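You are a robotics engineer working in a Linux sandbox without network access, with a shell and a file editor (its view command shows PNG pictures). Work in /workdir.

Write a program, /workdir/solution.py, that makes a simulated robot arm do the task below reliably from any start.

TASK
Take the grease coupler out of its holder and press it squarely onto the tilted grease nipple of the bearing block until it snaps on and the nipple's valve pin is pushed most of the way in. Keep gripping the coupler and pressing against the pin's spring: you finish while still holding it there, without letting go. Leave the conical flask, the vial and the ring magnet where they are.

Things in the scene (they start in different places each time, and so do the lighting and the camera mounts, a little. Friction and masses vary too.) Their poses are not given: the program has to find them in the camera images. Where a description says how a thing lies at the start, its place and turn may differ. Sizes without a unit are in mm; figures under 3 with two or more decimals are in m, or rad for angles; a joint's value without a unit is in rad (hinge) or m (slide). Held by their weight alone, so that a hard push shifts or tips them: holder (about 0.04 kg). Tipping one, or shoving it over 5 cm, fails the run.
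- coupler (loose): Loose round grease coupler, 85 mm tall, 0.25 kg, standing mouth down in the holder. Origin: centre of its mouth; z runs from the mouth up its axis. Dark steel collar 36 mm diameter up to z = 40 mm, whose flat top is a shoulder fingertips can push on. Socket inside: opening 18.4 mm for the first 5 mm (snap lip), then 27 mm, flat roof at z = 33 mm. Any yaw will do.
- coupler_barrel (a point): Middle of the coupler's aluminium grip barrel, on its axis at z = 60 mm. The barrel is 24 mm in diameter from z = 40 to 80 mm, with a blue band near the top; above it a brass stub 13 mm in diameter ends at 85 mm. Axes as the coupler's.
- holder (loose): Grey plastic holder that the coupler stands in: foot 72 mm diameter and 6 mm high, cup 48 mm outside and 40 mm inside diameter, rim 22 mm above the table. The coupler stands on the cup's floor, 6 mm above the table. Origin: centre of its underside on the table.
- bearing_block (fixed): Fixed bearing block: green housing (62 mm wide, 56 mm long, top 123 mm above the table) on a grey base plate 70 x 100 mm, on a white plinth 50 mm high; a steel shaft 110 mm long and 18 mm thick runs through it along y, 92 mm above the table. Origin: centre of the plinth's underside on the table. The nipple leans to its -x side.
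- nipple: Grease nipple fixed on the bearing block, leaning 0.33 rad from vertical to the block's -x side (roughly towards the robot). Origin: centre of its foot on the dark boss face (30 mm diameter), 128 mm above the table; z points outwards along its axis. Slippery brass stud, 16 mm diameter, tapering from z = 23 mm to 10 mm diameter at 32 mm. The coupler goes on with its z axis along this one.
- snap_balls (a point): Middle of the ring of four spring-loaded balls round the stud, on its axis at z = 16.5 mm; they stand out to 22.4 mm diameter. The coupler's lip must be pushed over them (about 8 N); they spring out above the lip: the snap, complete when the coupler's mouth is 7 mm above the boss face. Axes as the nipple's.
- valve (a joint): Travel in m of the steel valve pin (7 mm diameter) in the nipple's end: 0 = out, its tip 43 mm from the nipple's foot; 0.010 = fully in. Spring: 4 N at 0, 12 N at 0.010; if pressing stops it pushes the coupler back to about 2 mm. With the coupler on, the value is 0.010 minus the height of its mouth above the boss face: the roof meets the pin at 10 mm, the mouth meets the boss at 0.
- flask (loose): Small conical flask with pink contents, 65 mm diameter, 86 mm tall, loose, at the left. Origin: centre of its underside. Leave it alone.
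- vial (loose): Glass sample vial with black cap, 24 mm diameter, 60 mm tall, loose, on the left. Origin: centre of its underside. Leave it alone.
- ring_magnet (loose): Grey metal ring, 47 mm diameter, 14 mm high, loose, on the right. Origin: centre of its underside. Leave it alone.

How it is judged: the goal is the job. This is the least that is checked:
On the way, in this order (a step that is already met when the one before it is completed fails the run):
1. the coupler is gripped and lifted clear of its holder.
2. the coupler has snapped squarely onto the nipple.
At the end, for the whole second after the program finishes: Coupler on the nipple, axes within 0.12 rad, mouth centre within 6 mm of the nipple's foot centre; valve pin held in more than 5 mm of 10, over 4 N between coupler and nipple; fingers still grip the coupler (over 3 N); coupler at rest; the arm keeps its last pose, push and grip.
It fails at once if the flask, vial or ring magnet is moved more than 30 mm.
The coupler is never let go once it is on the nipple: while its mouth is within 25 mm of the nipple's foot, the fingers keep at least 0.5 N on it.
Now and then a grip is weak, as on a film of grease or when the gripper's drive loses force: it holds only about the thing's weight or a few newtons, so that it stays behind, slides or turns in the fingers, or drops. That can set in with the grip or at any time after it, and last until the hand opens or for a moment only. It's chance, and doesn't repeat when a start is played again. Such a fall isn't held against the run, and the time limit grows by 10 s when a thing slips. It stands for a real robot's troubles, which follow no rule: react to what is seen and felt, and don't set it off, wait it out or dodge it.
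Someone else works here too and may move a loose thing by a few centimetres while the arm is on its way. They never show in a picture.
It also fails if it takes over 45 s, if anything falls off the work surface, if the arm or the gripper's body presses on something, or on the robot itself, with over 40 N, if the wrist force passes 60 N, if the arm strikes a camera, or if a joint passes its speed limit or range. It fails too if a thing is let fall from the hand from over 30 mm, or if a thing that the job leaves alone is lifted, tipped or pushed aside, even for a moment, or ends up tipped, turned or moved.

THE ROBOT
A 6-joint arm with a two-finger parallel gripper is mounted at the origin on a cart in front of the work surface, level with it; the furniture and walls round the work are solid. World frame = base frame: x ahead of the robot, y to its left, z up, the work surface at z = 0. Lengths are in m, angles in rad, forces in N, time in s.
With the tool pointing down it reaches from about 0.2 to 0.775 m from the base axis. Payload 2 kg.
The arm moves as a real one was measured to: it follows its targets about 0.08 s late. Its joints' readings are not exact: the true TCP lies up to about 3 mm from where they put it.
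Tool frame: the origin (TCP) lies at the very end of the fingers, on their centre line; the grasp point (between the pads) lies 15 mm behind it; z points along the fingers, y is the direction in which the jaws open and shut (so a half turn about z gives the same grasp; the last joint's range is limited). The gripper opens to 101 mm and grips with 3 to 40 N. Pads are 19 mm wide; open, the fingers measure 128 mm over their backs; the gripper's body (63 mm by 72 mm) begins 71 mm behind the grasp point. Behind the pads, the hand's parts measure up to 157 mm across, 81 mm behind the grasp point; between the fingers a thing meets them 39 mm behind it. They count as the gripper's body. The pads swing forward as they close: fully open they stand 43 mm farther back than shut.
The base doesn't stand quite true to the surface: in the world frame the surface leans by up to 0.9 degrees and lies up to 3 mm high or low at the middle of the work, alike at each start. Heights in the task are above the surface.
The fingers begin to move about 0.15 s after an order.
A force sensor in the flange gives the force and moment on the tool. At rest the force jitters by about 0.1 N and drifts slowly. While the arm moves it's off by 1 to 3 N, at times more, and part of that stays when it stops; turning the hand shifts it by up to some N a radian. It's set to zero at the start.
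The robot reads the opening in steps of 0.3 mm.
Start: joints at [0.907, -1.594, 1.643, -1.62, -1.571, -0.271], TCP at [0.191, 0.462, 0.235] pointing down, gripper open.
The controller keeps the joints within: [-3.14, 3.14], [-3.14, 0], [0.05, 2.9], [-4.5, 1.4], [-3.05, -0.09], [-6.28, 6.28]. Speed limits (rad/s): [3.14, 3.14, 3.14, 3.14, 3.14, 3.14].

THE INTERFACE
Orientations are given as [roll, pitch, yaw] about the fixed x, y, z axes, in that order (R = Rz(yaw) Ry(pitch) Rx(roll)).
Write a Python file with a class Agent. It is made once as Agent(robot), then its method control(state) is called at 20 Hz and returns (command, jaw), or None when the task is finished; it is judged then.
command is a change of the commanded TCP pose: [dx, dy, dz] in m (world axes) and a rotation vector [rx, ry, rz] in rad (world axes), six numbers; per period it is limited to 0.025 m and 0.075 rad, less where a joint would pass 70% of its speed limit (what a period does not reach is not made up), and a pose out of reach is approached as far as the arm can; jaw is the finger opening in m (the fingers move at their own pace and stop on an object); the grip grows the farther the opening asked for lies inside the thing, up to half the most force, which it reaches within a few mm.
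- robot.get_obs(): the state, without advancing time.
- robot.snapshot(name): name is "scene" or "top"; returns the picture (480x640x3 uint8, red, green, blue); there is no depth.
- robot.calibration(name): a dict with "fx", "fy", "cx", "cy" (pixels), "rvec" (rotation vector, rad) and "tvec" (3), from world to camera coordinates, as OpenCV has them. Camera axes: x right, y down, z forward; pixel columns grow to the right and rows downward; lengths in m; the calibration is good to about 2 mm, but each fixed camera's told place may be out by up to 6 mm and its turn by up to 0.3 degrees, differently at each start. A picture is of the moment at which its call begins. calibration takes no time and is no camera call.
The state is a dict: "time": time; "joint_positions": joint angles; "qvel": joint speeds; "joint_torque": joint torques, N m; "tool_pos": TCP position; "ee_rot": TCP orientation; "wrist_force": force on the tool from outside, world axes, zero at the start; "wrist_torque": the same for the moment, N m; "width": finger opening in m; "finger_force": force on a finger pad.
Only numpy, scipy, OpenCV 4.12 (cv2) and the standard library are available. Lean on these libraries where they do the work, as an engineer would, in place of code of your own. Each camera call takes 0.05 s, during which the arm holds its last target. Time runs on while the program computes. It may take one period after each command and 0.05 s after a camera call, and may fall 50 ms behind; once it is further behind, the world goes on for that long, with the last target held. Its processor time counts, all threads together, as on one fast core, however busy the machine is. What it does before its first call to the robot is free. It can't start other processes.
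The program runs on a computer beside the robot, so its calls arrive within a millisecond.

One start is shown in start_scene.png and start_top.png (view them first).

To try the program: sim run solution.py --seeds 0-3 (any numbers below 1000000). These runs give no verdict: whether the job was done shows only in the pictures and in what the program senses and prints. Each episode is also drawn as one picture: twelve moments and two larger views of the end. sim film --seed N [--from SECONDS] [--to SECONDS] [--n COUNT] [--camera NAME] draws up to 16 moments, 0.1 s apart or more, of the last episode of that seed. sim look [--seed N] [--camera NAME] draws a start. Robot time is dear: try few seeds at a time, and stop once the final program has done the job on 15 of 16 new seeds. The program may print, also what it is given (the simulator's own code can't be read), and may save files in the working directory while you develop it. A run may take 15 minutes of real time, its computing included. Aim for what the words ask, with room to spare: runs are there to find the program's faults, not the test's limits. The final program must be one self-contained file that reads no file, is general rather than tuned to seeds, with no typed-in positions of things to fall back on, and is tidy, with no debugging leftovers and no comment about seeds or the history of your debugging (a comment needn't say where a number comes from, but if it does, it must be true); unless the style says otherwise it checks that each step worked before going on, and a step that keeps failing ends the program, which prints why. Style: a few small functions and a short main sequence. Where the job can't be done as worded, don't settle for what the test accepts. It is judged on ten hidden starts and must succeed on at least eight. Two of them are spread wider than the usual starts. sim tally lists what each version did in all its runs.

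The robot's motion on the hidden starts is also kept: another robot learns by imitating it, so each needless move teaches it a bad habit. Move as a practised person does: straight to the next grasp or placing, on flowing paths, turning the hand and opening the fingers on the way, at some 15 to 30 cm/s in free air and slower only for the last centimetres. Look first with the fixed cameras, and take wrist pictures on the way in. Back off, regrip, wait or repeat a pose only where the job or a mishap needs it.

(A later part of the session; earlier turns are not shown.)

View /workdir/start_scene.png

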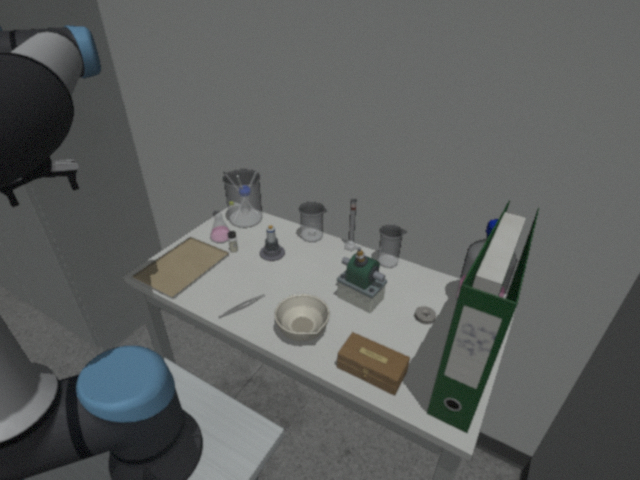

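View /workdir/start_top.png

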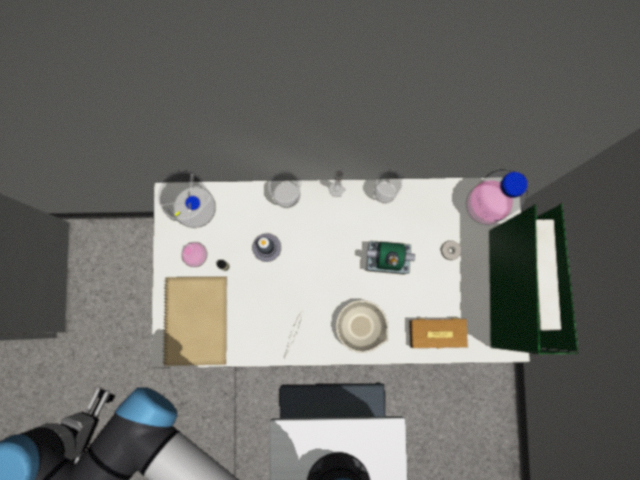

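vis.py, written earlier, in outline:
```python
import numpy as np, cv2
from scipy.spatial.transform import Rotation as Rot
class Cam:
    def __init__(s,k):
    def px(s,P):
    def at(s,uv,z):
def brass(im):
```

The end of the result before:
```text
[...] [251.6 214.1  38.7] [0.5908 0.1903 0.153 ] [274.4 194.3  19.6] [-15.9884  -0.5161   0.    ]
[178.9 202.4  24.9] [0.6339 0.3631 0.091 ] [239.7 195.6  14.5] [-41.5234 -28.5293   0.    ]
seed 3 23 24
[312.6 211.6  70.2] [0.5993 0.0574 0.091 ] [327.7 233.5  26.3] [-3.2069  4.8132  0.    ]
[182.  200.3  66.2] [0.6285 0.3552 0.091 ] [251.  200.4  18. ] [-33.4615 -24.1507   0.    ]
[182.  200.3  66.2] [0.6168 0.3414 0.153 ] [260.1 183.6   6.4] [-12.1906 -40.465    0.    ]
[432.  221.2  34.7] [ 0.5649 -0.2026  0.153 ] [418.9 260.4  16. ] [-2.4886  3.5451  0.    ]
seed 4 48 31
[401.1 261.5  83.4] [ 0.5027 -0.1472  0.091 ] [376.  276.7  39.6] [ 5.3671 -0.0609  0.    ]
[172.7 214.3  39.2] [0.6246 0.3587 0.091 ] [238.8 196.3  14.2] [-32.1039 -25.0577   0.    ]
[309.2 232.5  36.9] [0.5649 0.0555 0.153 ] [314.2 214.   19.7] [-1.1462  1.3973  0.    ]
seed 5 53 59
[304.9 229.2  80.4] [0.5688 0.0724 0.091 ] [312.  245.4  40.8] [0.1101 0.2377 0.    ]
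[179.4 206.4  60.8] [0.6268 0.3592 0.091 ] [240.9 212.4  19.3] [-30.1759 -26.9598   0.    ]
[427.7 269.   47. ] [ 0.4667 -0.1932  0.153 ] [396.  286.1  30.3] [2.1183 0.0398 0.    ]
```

```bash
cd /workdir; cat > ex1.py <<'E'
import numpy as np, cv2, pickle
from scipy.spatial.transform import Rotation as Rot
E
sed -n '3,/^if __name__/p' vis.py | head -n -1 >> ex1.py
cat >> ex1.py <<'E'
def down(yaw): return Rot.from_euler('xyz',[np.pi,0,yaw])
class Agent:
    def __init__(s,r):
        s.r=r; s.st=r.get_obs(); s.p=s.st['tool_pos'].copy(); s.R=Rot.from_euler('xyz',s.st['ee_rot']); s.jaw=.1
        s.log=[]; s.pics=[]; s.cal={c:r.calibration(c) for c in('top','scene')}; s.g=s.main(); s.ph='start'
    def snap(s,tag):
        for c in('top','scene'):
            o=s.r.get_obs(); s.pics.append((tag,c,o,s.r.snapshot(c)))
    def control(s,st):
        s.st=st; s.log.append((s.ph,st,s.p.copy()))
        try: p,R=next(s.g)
        except StopIteration:
            pickle.dump(dict(log=s.log,pics=s.pics,cal=s.cal,info=s.info),open('data/e_%d.pkl'%round(1e4*s.cal['top']['tvec'][1]),'wb')); return None
        c=np.r_[p-s.p,(R*s.R.inv()).as_rotvec()]; s.p,s.R=p,R
        return c,s.jaw
    def go(s,p,R,T,w=0):
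        p0,R0=s.p,s.R; n=int(T*20); rv=(R*R0.inv()).as_rotvec()
        for i in range(1,n+1):
            u=i/n;u=u*u*(3-2*u); yield p0+u*(p-p0),Rot.from_rotvec(u*rv)*R0
        for i in range(w): yield s.p,s.R
    def main(s):
        s.snap('start'); T,S=Cam(s.cal['top']),Cam(s.cal['scene']); top,sc=s.pics[0][3],s.pics[1][3]
        pt=peaks(brass(top),20);ps=np.array(peaks(brass(sc),8)); res=[]
        for z in(.091,.153):
            for p in pt:
                P=T.at(p[:2],z);e=np.linalg.norm(ps[:,:2]-S.px(P),axis=1);j=e.argmin()
                if e[j]<5.5 and abs(P[1])<.3: res.append((P+S.at(ps[j,:2],z))/2);break
        C,N=res
        f=top.astype(int);g=(f[...,1]-(f[...,0]+f[...,2])/2>15).astype(np.uint8)
        u,v=T.px(N).astype(int); m=np.zeros_like(g);m[v-25:v+25,u-25:u+25]=g[v-25:v+25,u-25:u+25]
        vv,uu=np.nonzero(m);W=np.array([T.at(q,.095)[:2] for q in zip(uu,vv)],np.float32)
        a=np.radians(cv2.minAreaRect(W)[2]);a=(a+np.pi/4)%(np.pi/2)-np.pi/4
        ax=Rot.from_euler('z',a).apply([-np.sin(.33),0,np.cos(.33)]); foot=N-ax*.0265
        print(C,N,a); s.info=dict(C=C,N=N,a=a,ax=ax,foot=foot)
        R=down(np.arctan2(*(C-S.c)[1::-1])); s.jaw=.06
        s.ph='fly';yield from s.go(C+[0,0,.12],R,2.5,6); s.snap('high')
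        yield from s.go(C+[0,0,.02],R,.8,6); s.snap('mid')
        yield from s.go(C+[0,0,-.042],R,.8,6); s.snap('low')
        s.ph='close';s.jaw=.012
        yield from s.go(s.p,R,1.2); s.snap('closed')
        s.ph='lift';yield from s.go(s.p+[0,0,.06],R,.8,8); s.snap('lift')
        yield from s.go(s.p+[0,0,.12],R,.8,8); s.snap('lift2')
        tl=np.cross([0,0,1],ax);R2=Rot.from_rotvec(tl/np.linalg.norm(tl)*.33)*R
        s.ph='carry';yield from s.go(foot+ax*(.043+.065),R2,1.8,8); s.snap('hover')
        s.ph='ins';F0=s.st['wrist_force'].copy()
        for i in range(200):
            F=s.st['wrist_force']-F0; fa=F@ax; lat=F-fa*ax
            h=(s.p-foot)@ax-.043
            if i%20==19: s.snap('ins%d'%i)
            if fa>22: break
            yield s.p-ax*.0006+np.clip(lat*.00008,-.0006,.0006),R2
        s.ph='hold';yield from s.go(s.p,R2,.6); s.snap('end')
E
sim run ex1.py --seeds 1,5; ls data pics
```

```text
seed 1: ran (19.35 s)
  peaks (forces smoothed over 0.04 s; joint_speed as a share of its limit): {'wrist_N': 27.12, 'joint_speed': 0.23}
  printed:
    [0.48124781 0.05070414 0.091     ] [ 0.48513242 -0.20476243  0.153     ] 0.3407933396837799
seed 5: ran (19.3 s)
  peaks (forces smoothed over 0.04 s; joint_speed as a share of its limit): {'wrist_N': 31.03, 'joint_speed': 0.22}
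  printed:
    [0.56887073 0.07246974 0.091     ] [ 0.46784685 -0.19315594  0.153     ] -0.18458835568529963
seed 1 drawn, picture: /workdir/pics/film_8_1.png
seed 5 drawn, picture: /workdir/pics/film_8_5.png
2 run
data:
e_5053.pkl
e_5298.pkl
s0.pkl
s1.pkl
s2.pkl
s3.pkl
s4.pkl
s5.pkl

pics:
film_8_1.png
film_8_5.png
```

```bash
cd /workdir; cat > v3.py <<'E'
import pickle,cv2,numpy as np,sys
from vis import *
np.set_printoptions(precision=2,suppress=True,linewidth=200)
d=pickle.load(open(sys.argv[1],'rb'))
L={'top':[],'scene':[]}
for tag,c,o,im in d['pics']:
    if tag in('high','mid','low','closed','lift','lift2','hover','end'):
        K=Cam(d['cal'][c]);R=Rot.from_euler('xyz',o['ee_rot'])
        h=50 if c=='scene' else 110
        u,v=K.px(o['tool_pos']+R.apply([0,0,-.02 if c=='scene' else -.25])).astype(int)
        cr=cv2.resize(im[v-h:v+h,u-h:u+h],(450,450),interpolation=cv2.INTER_CUBIC)
        if c=='scene': cr=(255*(cr/255)**.7).astype(np.uint8)
        for z in (0,-.1,-.2,-.3,-.35):
            q=(K.px(o['tool_pos']+R.apply([0,0,z]))-[u-h,v-h]+.5)*450/2/h
            cv2.circle(cr,tuple(int(x) for x in q),2,(255,0,0),-1)
        L[c].append(cr)
A=L['scene']+L['top']
cv2.imwrite('x.png',np.vstack([np.hstack(A[i:i+4]) for i in range(0,16,4)])[...,::-1])
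I=d['info'];ax=I['ax']
for k,(ph,st,p) in enumerate(d['log']):
    if k%4==0 or ph=='ins' and k%2==0 or ph=='close':
        r=(st['tool_pos']-I['foot']);F=st['wrist_force']
        print(f"{st['time']:.2f}",ph,st['tool_pos']*1e3,(p-st['tool_pos'])*1e3,f"h={r@ax*1e3-43:.1f} Fa={F@ax:.1f}",F,st['wrist_torque'],f"{st['width']*1e3:.1f} {st['finger_force']:.1f}")
E
python3 v3.py data/e_5053.pkl
```

View /workdir/x.png

View /workdir/pics/film_8_1.png

```text
0.00 start [191.38 461.92 234.99] [0. 0. 0.] h=78.6 Fa=0.0 [0. 0. 0.] [0.01 0.01 0.  ] 100.8 0.0
0.30 fly [193.68 458.61 234.75] [ 2.97 -4.16 -0.19] h=78.0 Fa=0.2 [-0.43  1.21  0.17] [0.06 0.05 0.01] 98.3 0.0
0.50 fly [204.98 442.65 233.85] [ 6.29 -8.95 -0.5 ] h=75.4 Fa=0.7 [-0.61  1.57  0.73] [0.06 0.05 0.02] 78.7 0.0
0.70 fly [224.54 414.98 232.26] [  8.91 -12.75  -0.75] h=70.9 Fa=-1.1 [-0.36  0.53 -1.23] [ 0.04  0.05 -0.  ] 59.9 0.0
0.90 fly [250.57 378.16 230.14] [ 10.86 -15.62  -0.94] h=65.0 Fa=0.3 [-0.64  0.98  0.17] [0.03 0.02 0.02] 59.9 0.0
1.10 fly [281.25 334.72 227.61] [ 12.16 -17.55  -1.06] h=57.9 Fa=0.3 [-1.88  0.31 -0.27] [ 0.01  0.02 -0.01] 59.9 0.0
1.30 fly [314.81 287.17 224.84] [ 12.81 -18.53  -1.12] h=50.2 Fa=2.0 [-1.52  0.17  1.68] [0.   0.02 0.02] 59.9 0.0
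1.50 fly [349.48 238.04 221.98] [ 12.8  -18.56  -1.13] h=42.2 Fa=-0.1 [-1.24 -0.14 -0.5 ] [-0.02  0.01  0.02] 59.9 0.0
1.70 fly [383.44 189.82 219.14] [ 12.16 -17.61  -1.05] h=34.4 Fa=0.3 [-2.28 -0.85 -0.52] [-0.03  0.    0.01] 59.9 0.0
1.90 fly [414.94 145.03 216.52] [ 10.86 -15.67  -0.93] h=27.1 Fa=1.1 [-0.88 -0.06  0.91] [-0.04  0.01 -0.  ] 59.9 0.0
2.10 fly [442.21 106.24 214.24] [  8.89 -12.77  -0.74] h=20.9 Fa=0.5 [-1.62 -0.14 -0.06] [-0.05 -0.01  0.  ] 59.9 0.0
2.30 fly [463.48  75.96 212.44] [ 6.25 -8.91 -0.49] h=15.9 Fa=0.4 [-0.95 -0.09  0.11] [-0.05 -0.01 -0.  ] 59.9 0.0
2.50 fly [476.96  56.75 211.29] [ 2.93 -4.12 -0.18] h=12.8 Fa=0.4 [-1.69 -0.21 -0.15] [-0.07 -0.03 -0.  ] 59.9 0.0
2.70 fly [481.18  50.74 210.94] [ 0.07 -0.04  0.06] h=11.9 Fa=0.8 [-2.23 -0.22  0.08] [0. 0. 0.] 59.9 0.0
2.90 fly [481.25  50.7  210.99] [-0.    0.01  0.01] h=11.9 Fa=0.4 [-2.32 -0.06 -0.38] [0.01 0.01 0.01] 59.9 0.0
3.20 fly [481.48  50.67 204.02] [-0.23  0.03 -8.64] h=5.2 Fa=1.1 [-1.14 -0.45  0.75] [-0.   -0.   -0.01] 59.9 0.0
3.40 fly [481.43  50.68 174.81] [ -0.18   0.03 -13.81] h=-22.4 Fa=1.6 [-1.71 -1.14  0.98] [ 0.   -0.01 -0.01] 59.9 0.0
3.60 fly [481.26  50.7  138.56] [ -0.02   0.   -11.93] h=-56.6 Fa=-0.5 [-1.77 -0.88 -1.22] [-0.01  0.01  0.  ] 59.9 0.0
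3.80 fly [481.01  50.74 114.01] [ 0.23 -0.03 -3.01] h=-79.8 Fa=-0.2 [-1.42 -0.31 -0.68] [0.   0.02 0.01] 59.9 0.0
4.00 fly [481.21  50.71 110.95] [ 0.04 -0.    0.05] h=-82.7 Fa=1.3 [-1.96 -0.33  0.66] [-0.01  0.01  0.01] 59.9 0.0
4.30 fly [481.32  50.69 110.51] [-0.08  0.01 -2.17] h=-83.2 Fa=1.7 [-2.13 -0.21  1.06] [-0. -0.  0.] 59.9 0.0
4.50 fly [481.4   50.69  98.89] [-0.15  0.02 -7.51] h=-94.2 Fa=1.9 [-1.57 -0.36  1.48] [-0.01  0.    0.  ] 59.9 0.0
4.70 fly [481.3   50.7   77.16] [-0.06  0.01 -8.54] h=-114.7 Fa=0.3 [-1.54 -1.31 -0.31] [-0.01  0.02 -0.  ] 59.9 0.0
4.90 fly [481.16  50.72  56.83] [ 0.09 -0.01 -5.17] h=-133.9 Fa=0.8 [-2.23 -0.33  0.12] [0.   0.   0.02] 59.9 0.0
5.10 fly [481.11  50.72  49.03] [ 0.14 -0.02 -0.03] h=-141.3 Fa=0.6 [-1.86 -0.03 -0.  ] [-0.    0.01  0.  ] 59.9 0.0
5.30 fly [481.24  50.7   48.98] [0.01 0.   0.02] h=-141.4 Fa=1.2 [-1.77 -0.27  0.69] [ 0.01 -0.01 -0.  ] 59.9 0.0
5.45 close [481.25  50.7   49.  ] [-0.  0. -0.] h=-141.4 Fa=1.3 [-1.98 -0.27  0.66] [ 0.   -0.02  0.01] 59.9 0.0
5.50 close [481.24  50.71  49.  ] [ 0. -0.  0.] h=-141.4 Fa=1.3 [-1.78 -0.29  0.74] [ 0.02 -0.02  0.01] 59.9 0.0
5.55 close [481.25  50.7   49.  ] [-0.  0. -0.] h=-141.4 Fa=1.3 [-1.96 -0.17  0.76] [ 0.    0.01 -0.  ] 59.9 0.0
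5.60 close [481.25  50.7   49.  ] [-0.  0. -0.] h=-141.4 Fa=1.1 [-1.96 -0.12  0.54] [ 0.01 -0.02  0.01] 54.8 0.0
5.65 close [481.25  50.7   49.  ] [-0.  0. -0.] h=-141.4 Fa=1.0 [-2.   -0.17  0.42] [-0.02 -0.02  0.01] 48.6 0.0
5.70 close [481.24  50.71  49.  ] [ 0.01 -0.01  0.  ] h=-141.4 Fa=1.1 [-1.77 -0.2   0.53] [0.02 0.   0.01] 42.3 0.0
5.75 close [481.24  50.71  49.  ] [ 0.01 -0.01  0.  ] h=-141.4 Fa=1.1 [-1.79 -0.05  0.54] [-0.   -0.01  0.01] 36.1 0.0
5.80 close [481.39  50.59  49.08] [-0.14  0.12 -0.08] h=-141.3 Fa=2.1 [-1.31 -1.14  1.62] [-0.17 -0.15 -0.01] 29.5 0.1
5.85 close [481.44  50.57  49.14] [-0.19  0.13 -0.14] h=-141.3 Fa=14.7 [-5.98  3.21 13.94] [0.6  0.82 0.  ] 23.6 11.4
5.90 close [481.53  50.58  49.32] [-0.28  0.13 -0.32] h=-141.1 Fa=5.9 [-3.07 -0.64  5.21] [-0.22  0.26 -0.  ] 23.3 17.2
5.95 close [481.51  50.58  49.32] [-0.27  0.13 -0.32] h=-141.1 Fa=5.7 [-2.97 -0.57  5.01] [-0.22  0.22  0.  ] 23.3 17.2
6.00 close [481.51  50.58  49.32] [-0.27  0.12 -0.32] h=-141.1 Fa=6.0 [-3.21 -0.87  5.24] [-0.2   0.21 -0.  ] 23.3 17.2
6.05 close [481.52  50.58  49.32] [-0.27  0.13 -0.32] h=-141.1 Fa=5.8 [-2.85 -0.46  5.11] [-0.2   0.21  0.01] 23.3 17.2
6.10 close [481.52  50.58  49.32] [-0.27  0.13 -0.32] h=-141.1 Fa=6.1 [-3.02 -0.63  5.43] [-0.21  0.21 -0.  ] 23.3 17.2
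6.15 close [481.52  50.58  49.32] [-0.27  0.13 -0.32] h=-141.1 Fa=5.9 [-2.95 -0.67  5.21] [-0.21  0.22  0.01] 23.3 17.2
6.20 close [481.52  50.58  49.32] [-0.27  0.13 -0.32] h=-141.1 Fa=6.0 [-2.87 -0.53  5.31] [-0.2   0.23  0.  ] 23.3 17.2
6.25 close [481.51  50.58  49.32] [-0.27  0.12 -0.32] h=-141.1 Fa=5.9 [-2.91 -0.56  5.26] [-0.21  0.2   0.01] 23.3 17.2
6.30 close [481.51  50.58  49.32] [-0.27  0.13 -0.32] h=-141.1 Fa=5.8 [-2.81 -0.77  5.13] [-0.21  0.22 -0.  ] 23.3 17.2
6.35 close [481.52  50.58  49.32] [-0.27  0.13 -0.32] h=-141.1 Fa=5.7 [-2.87 -0.89  4.94] [-0.19  0.22  0.01] 23.3 17.2
6.40 close [481.52  50.58  49.32] [-0.27  0.13 -0.32] h=-141.1 Fa=6.0 [-2.94 -0.8   5.28] [-0.18  0.2   0.02] 23.3 17.2
6.45 close [481.51  50.58  49.32] [-0.27  0.13 -0.32] h=-141.1 Fa=5.9 [-2.94 -0.78  5.16] [-0.2   0.22  0.01] 23.3 17.2
6.50 close [481.51  50.58  49.32] [-0.27  0.13 -0.32] h=-141.1 Fa=5.9 [-2.96 -0.71  5.23] [-0.21  0.21 -0.  ] 23.3 17.2
6.55 close [481.51  50.58  49.32] [-0.27  0.13 -0.32] h=-141.1 Fa=5.8 [-2.81 -0.67  5.13] [-0.21  0.22 -0.  ] 23.3 17.2
6.60 close [481.51  50.58  49.32] [-0.27  0.13 -0.32] h=-141.1 Fa=5.8 [-2.78 -0.52  5.15] [-0.2   0.2   0.01] 23.3 17.2
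6.90 lift [480.88  50.75  52.98] [ 0.37 -0.05  5.4 ] h=-137.5 Fa=-3.4 [-1.75 -0.67 -4.21] [-0.02 -0.03  0.01] 23.3 18.0
7.10 lift [480.99  50.75  70.45] [ 0.26 -0.04  8.55] h=-121.0 Fa=-2.1 [-2.52 -0.31 -3.11] [ 0.   -0.01 -0.  ] 23.3 18.0
7.30 lift [481.12  50.73  92.23] [ 0.13 -0.03  7.4 ] h=-100.4 Fa=-2.7 [-2.15 -1.34 -3.71] [-0.02  0.01 -0.01] 23.3 18.0
7.50 lift [481.23  50.71 107.  ] [ 0.02 -0.01  2.  ] h=-86.5 Fa=-1.1 [-2.07 -0.45 -1.9 ] [-0.02  0.01  0.02] 23.3 18.1
7.70 lift [481.1   50.73 108.81] [ 0.15 -0.02  0.19] h=-84.7 Fa=-2.4 [-1.64 -0.73 -3.16] [-0.02  0.01  0.01] 23.3 18.1
7.90 lift [481.06  50.74 108.77] [ 0.19 -0.03  0.23] h=-84.8 Fa=-2.3 [-1.68 -0.57 -3.04] [-0.01  0.02  0.  ] 23.3 18.1
8.20 lift [480.76  50.77 117.09] [ 0.49 -0.07 10.66] h=-76.8 Fa=-4.3 [-1.94  0.5  -5.08] [-0.02  0.01  0.01] 23.3 18.0
8.40 lift [481.06  50.73 152.12] [ 0.19 -0.03 16.88] h=-43.8 Fa=-2.5 [-1.19 -0.6  -3.12] [-0.03  0.01  0.  ] 23.3 18.0
8.60 lift [481.28  50.7  195.69] [-0.03  0.   14.56] h=-2.6 Fa=-2.5 [-2.6   0.82 -3.35] [-0.03  0.01  0.01] 23.3 18.0
8.80 lift [481.38  50.68 225.2 ] [-0.13  0.02  3.8 ] h=25.3 Fa=-1.1 [-1.97 -0.87 -1.93] [-0.02  0.02  0.01] 23.3 18.1
9.00 lift [481.14  50.72 228.8 ] [ 0.1  -0.02  0.2 ] h=28.8 Fa=-2.2 [-2.05 -0.67 -3.03] [-0.01  0.02  0.02] 23.3 18.1
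9.20 lift [481.1   50.73 228.76] [ 0.15 -0.02  0.24] h=28.7 Fa=-2.4 [-2.02 -0.59 -3.3 ] [-0.03 -0.01  0.02] 23.3 18.1
9.50 carry [480.77  46.77 228.7 ] [-0.24 -5.13  0.34] h=29.2 Fa=-2.5 [-1.74  0.4  -3.21] [ 0.12  0.01 -0.01] 23.3 18.0
9.70 carry [479.33  27.8  228.84] [ -0.73 -10.45   0.3 ] h=31.8 Fa=-1.7 [-1.54  0.3  -2.3 ] [0.06 0.07 0.  ] 23.3 18.0
9.90 carry [476.84  -3.68 228.98] [ -1.04 -14.13   0.31] h=36.1 Fa=-2.1 [-2.31 -0.11 -2.97] [-0.01  0.18  0.  ] 23.3 18.0
10.10 carry [473.7  -43.33 229.15] [ -1.21 -16.18   0.31] h=41.5 Fa=-2.5 [-1.05 -0.08 -2.98] [-0.1   0.31 -0.  ] 23.3 18.0
10.30 carry [470.24 -86.78 229.31] [ -1.24 -16.59   0.33] h=47.5 Fa=-2.6 [-0.59 -1.35 -3.07] [-0.19  0.46  0.01] 23.3 18.0
10.50 carry [ 466.84 -129.74  229.54] [ -1.15 -15.33   0.28] h=53.4 Fa=-2.9 [-1.56 -0.68 -3.63] [-0.27  0.59  0.  ] 23.3 18.0
10.70 carry [ 463.75 -167.79  229.56] [ -0.86 -12.45   0.41] h=58.5 Fa=-1.5 [-2.85 -1.06 -2.66] [-0.35  0.72 -0.01] 23.3 18.0
10.90 carry [ 461.41 -196.62  229.69] [-0.44 -7.91  0.37] h=62.4 Fa=-1.6 [-2.84 -0.74 -2.73] [-0.38  0.82 -0.01] 23.3 18.0
11.10 carry [ 460.15 -211.86  229.76] [ 0.1  -1.73  0.35] h=64.5 Fa=-2.1 [-3.2  -1.24 -3.42] [-0.45  0.86 -0.04] 23.3 18.0
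11.30 carry [ 460.05 -213.55  229.79] [ 0.19 -0.04  0.32] h=64.8 Fa=-2.3 [-2.86 -0.82 -3.48] [-0.31  0.83 -0.  ] 23.3 18.0
11.50 carry [ 460.08 -213.51  229.81] [ 0.17 -0.08  0.29] h=64.8 Fa=-2.3 [-2.69 -0.85 -3.38] [-0.32  0.85 -0.01] 23.3 18.0
11.70 ins [ 460.24 -213.46  229.48] [ 0.38 -0.01 -0.51] h=64.4 Fa=-2.1 [-3.01 -1.14 -3.37] [-0.32  0.85 -0.01] 23.3 18.0
11.80 ins [ 460.54 -213.36  228.4 ] [ 0.43  0.02 -0.57] h=63.3 Fa=-2.2 [-2.98 -0.93 -3.44] [-0.31  0.85 -0.  ] 23.3 18.0
11.90 ins [ 460.87 -213.24  227.25] [ 0.42 -0.01 -0.57] h=62.1 Fa=-1.8 [-2.87 -0.82 -2.9 ] [-0.33  0.84  0.  ] 23.3 18.0
12.00 ins [ 461.22 -213.13  226.11] [ 0.44 -0.01 -0.57] h=60.9 Fa=-2.3 [-2.4  -1.56 -3.4 ] [-0.32  0.83 -0.  ] 23.3 18.0
12.10 ins [ 461.6  -213.06  224.97] [ 0.46 -0.04 -0.56] h=59.7 Fa=-2.2 [-2.55 -0.9  -3.29] [-0.33  0.84 -0.02] 23.3 18.0
12.20 ins [ 461.99 -212.98  223.83] [ 0.45 -0.01 -0.56] h=58.5 Fa=-2.0 [-2.77 -0.65 -3.14] [-0.31  0.84  0.01] 23.3 18.0
12.30 ins [ 462.37 -212.86  222.7 ] [ 0.45  0.04 -0.56] h=57.3 Fa=-1.3 [-2.83 -0.69 -2.35] [-0.31  0.83 -0.01] 23.3 18.0
12.40 ins [ 462.74 -212.7   221.57] [ 0.46 -0.01 -0.55] h=56.1 Fa=-1.5 [-2.87 -1.33 -2.62] [-0.3   0.82 -0.01] 23.3 18.0
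12.50 ins [ 463.13 -212.6   220.44] [ 0.45 -0.01 -0.56] h=54.9 Fa=-1.2 [-3.11 -0.66 -2.35] [-0.32  0.81 -0.02] 23.3 18.0
12.70 ins [ 463.59 -212.42  218.97] [ 0.37 -0.03 -0.22] h=53.3 Fa=-0.8 [-3.25 -0.54 -1.97] [-0.31  0.83  0.02] 23.3 18.0
12.80 ins [ 463.89 -212.33  218.18] [ 0.39  0.05 -0.57] h=52.5 Fa=-1.5 [-3.08 -0.71 -2.65] [-0.3   0.83  0.01] 23.3 18.0
12.90 ins [ 464.2  -212.15  217.03] [ 0.45  0.06 -0.56] h=51.3 Fa=-2.0 [-2.28 -0.53 -2.9 ] [-0.31  0.84  0.01] 23.3 18.0
13.00 ins [ 464.6  -211.96  215.91] [ 0.47  0.05 -0.55] h=50.1 Fa=-1.5 [-2.72 -1.6  -2.62] [-0.31  0.83 -0.  ] 23.3 18.0
13.10 ins [ 465.   -211.83  214.79] [ 0.45 -0.01 -0.56] h=48.9 Fa=-1.7 [-2.95 -0.87 -2.84] [-0.31  0.84 -0.01] 23.3 18.0
13.20 ins [ 465.36 -211.71  213.65] [ 0.43  0.   -0.56] h=47.7 Fa=-1.3 [-3.31 -1.2  -2.53] [-0.3   0.83 -0.01] 23.3 18.0
13.30 ins [ 465.7 -211.6  212.5] [ 0.46  0.03 -0.55] h=46.5 Fa=-1.5 [-2.82 -0.43 -2.58] [-0.32  0.83 -0.  ] 23.3 18.0
13.40 ins [ 466.08 -211.43  211.37] [ 0.48  0.04 -0.54] h=45.3 Fa=-1.5 [-2.77 -1.23 -2.61] [-0.33  0.83 -0.02] 23.3 18.0
13.50 ins [ 466.48 -211.29  210.26] [ 0.47 -0.01 -0.56] h=44.1 Fa=-1.4 [-2.97 -0.68 -2.49] [-0.31  0.82 -0.01] 23.3 18.0
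13.60 ins [ 466.87 -211.16  209.12] [ 0.47  0.04 -0.54] h=42.9 Fa=-1.8 [-2.75 -1.11 -2.91] [-0.32  0.82 -0.02] 23.3 18.0
13.80 ins [ 467.37 -210.98  207.67] [ 0.37 -0.04 -0.22] h=41.3 Fa=-2.0 [-2.72 -0.7  -3.06] [-0.3   0.85 -0.  ] 23.3 18.0
13.90 ins [ 467.68 -210.9   206.88] [ 0.42  0.07 -0.56] h=40.5 Fa=-2.1 [-2.98 -0.5  -3.27] [-0.33  0.84 -0.  ] 23.3 18.0
14.00 ins [ 468.   -210.71  205.74] [ 0.41  0.04 -0.57] h=39.3 Fa=-1.9 [-2.75 -0.88 -3.01] [-0.32  0.83  0.02] 23.3 18.0
14.10 ins [ 468.34 -210.54  204.6 ] [ 0.46  0.01 -0.56] h=38.1 Fa=-1.6 [-3.21 -0.59 -2.84] [-0.3   0.84 -0.01] 23.3 18.0
14.20 ins [ 468.69 -210.4   203.46] [ 0.46  0.02 -0.56] h=36.9 Fa=-1.7 [-2.49 -0.67 -2.7 ] [-0.3   0.83 -0.01] 23.3 18.0
14.30 ins [ 469.09 -210.25  202.33] [ 0.48  0.02 -0.55] h=35.7 Fa=-1.8 [-3.01 -0.95 -3.01] [-0.31  0.84 -0.01] 23.3 18.0
14.40 ins [ 469.48 -210.11  201.21] [ 0.43 -0.   -0.57] h=34.5 Fa=-1.6 [-3.28 -0.87 -2.84] [-0.32  0.84 -0.01] 23.3 18.0
14.50 ins [ 469.8  -209.99  200.05] [ 0.37  0.03 -0.58] h=33.3 Fa=-2.3 [-3.35 -0.44 -3.59] [-0.31  0.83 -0.01] 23.3 18.0
14.60 ins [ 470.07 -209.82  198.89] [ 0.39  0.04 -0.57] h=32.1 Fa=-2.2 [-2.59 -0.54 -3.28] [-0.3   0.84  0.02] 23.3 18.0
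14.70 ins [ 470.39 -209.65  197.74] [ 0.45  0.02 -0.55] h=30.9 Fa=-2.0 [-2.4  -0.77 -2.94] [-0.31  0.85  0.01] 23.3 18.0
14.90 ins [ 470.88 -209.47  196.3 ] [ 0.37 -0.05 -0.23] h=29.3 Fa=-1.0 [-3.3  -0.57 -2.17] [-0.27  0.86  0.01] 23.3 18.1
15.00 ins [ 471.26 -209.57  195.82] [ 0.29  0.25 -0.9 ] h=28.8 Fa=6.1 [-5.91 -1.33  4.39] [-0.07  1.1   0.08] 23.3 18.7
15.10 ins [ 471.69 -209.48  194.66] [ 0.3   0.2  -0.86] h=27.5 Fa=-0.9 [-1.13 -3.7  -1.78] [-0.96  0.03 -0.31] 23.3 18.3
15.20 ins [ 472.22 -209.59  193.66] [ 0.41  0.05 -0.95] h=26.4 Fa=7.6 [-6.12 -1.53  5.9 ] [-0.06  0.9   0.08] 23.3 19.1
15.30 ins [ 472.78 -209.72  192.62] [ 0.14  0.4  -1.07] h=25.3 Fa=-0.8 [-1.2  -3.06 -1.6 ] [-1.09 -0.17 -0.37] 23.3 18.5
15.40 ins [ 473.36 -209.83  191.71] [ 0.27  0.33 -1.22] h=24.3 Fa=4.5 [-2.29 -3.38  3.67] [-0.98 -0.06 -0.32] 23.3 19.0
15.50 ins [ 474.16 -210.18  191.  ] [ 0.2   0.49 -1.55] h=23.4 Fa=10.9 [-5.15 -3.43  9.44] [-0.6   0.29 -0.17] 23.3 19.5
15.60 ins [ 474.76 -210.26  189.97] [ 0.13  0.57 -1.62] h=22.2 Fa=8.4 [-5.55 -2.91  6.77] [-0.48  0.52 -0.11] 23.3 19.2
15.70 ins [ 475.14 -210.07  188.55] [ 0.19  0.38 -1.33] h=20.8 Fa=3.5 [-3.82 -2.76  2.13] [-0.58  0.4  -0.14] 23.3 18.7
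15.80 ins [ 475.49 -209.89  187.09] [ 0.3   0.2  -0.99] h=19.2 Fa=0.3 [-2.59 -1.83 -0.77] [-0.55  0.37 -0.12] 23.3 18.4
16.00 ins [ 476.05 -209.76  185.48] [ 0.24  0.1  -0.48] h=17.5 Fa=0.3 [-3.07 -1.84 -0.91] [-0.5   0.49 -0.1 ] 23.3 18.3
16.10 ins [ 476.39 -209.75  184.7 ] [ 0.32  0.13 -0.83] h=16.7 Fa=0.5 [-3.   -2.03 -0.65] [-0.46  0.53 -0.09] 23.3 18.4
16.20 ins [ 476.79 -209.66  183.48] [ 0.4   0.03 -0.73] h=15.4 Fa=-2.6 [-2.01 -1.65 -3.54] [-0.59  0.35 -0.15] 23.3 18.1
16.30 ins [ 477.2  -209.54  182.18] [ 0.47 -0.07 -0.54] h=14.0 Fa=-5.3 [-0.75 -0.9  -5.91] [-0.57  0.36 -0.14] 23.3 18.4
16.40 ins [ 477.64 -209.47  181.04] [ 0.49 -0.07 -0.5 ] h=12.8 Fa=-3.5 [-2.03 -1.15 -4.53] [-0.37  0.67 -0.03] 23.3 18.6
16.50 ins [ 478.15 -209.47  180.01] [ 0.45 -0.03 -0.59] h=11.7 Fa=1.6 [-4.19 -0.92  0.24] [-0.16  0.83  0.05] 23.3 19.0
16.60 ins [ 478.58 -209.49  179.17] [ 0.28  0.25 -0.91] h=10.8 Fa=4.5 [-5.81 -0.41  2.8 ] [0.01 1.13 0.13] 23.3 19.3
16.70 ins [ 478.87 -209.33  178.15] [ 0.21  0.38 -1.05] h=9.7 Fa=5.7 [-6.01 -1.36  3.89] [-0.2   0.98  0.04] 23.3 19.3
16.80 ins [ 479.17 -209.19  177.12] [ 0.16  0.42 -1.19] h=8.6 Fa=6.3 [-5.61 -2.04  4.57] [-0.33  0.85 -0.01] 23.3 19.4
16.90 ins [ 479.48 -209.08  176.04] [ 0.17  0.43 -1.26] h=7.5 Fa=6.8 [-5.35 -1.82  5.25] [-0.3   0.84  0.01] 23.3 19.5
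17.10 ins [ 479.94 -208.94  174.66] [ 0.06  0.42 -1.03] h=6.0 Fa=8.5 [-6.55 -1.5   6.69] [-0.17  0.97  0.06] 23.3 19.6
17.20 ins [ 480.17 -208.85  173.87] [ 0.11  0.56 -1.38] h=5.2 Fa=8.7 [-6.42 -1.49  6.94] [-0.2   0.91  0.03] 23.3 19.6
17.30 ins [ 480.5  -208.7   172.81] [ 0.1   0.6  -1.47] h=4.1 Fa=9.7 [-6.77 -2.22  7.84] [-0.33  0.92 -0.01] 23.3 19.7
17.50 hold [ 480.96 -208.94  172.34] [-0.21  0.9  -1.57] h=3.5 Fa=27.1 [-16.    -1.04  23.41] [0.73 2.42 0.51] 23.3 21.5
17.70 hold [ 480.96 -208.95  172.34] [-0.2   0.91 -1.58] h=3.5 Fa=26.8 [-15.81  -0.99  23.16] [0.72 2.39 0.49] 23.3 21.4
17.90 hold [ 480.96 -208.95  172.34] [-0.2   0.91 -1.58] h=3.5 Fa=26.7 [-15.88  -1.01  22.96] [0.71 2.38 0.5 ] 23.3 21.4
```

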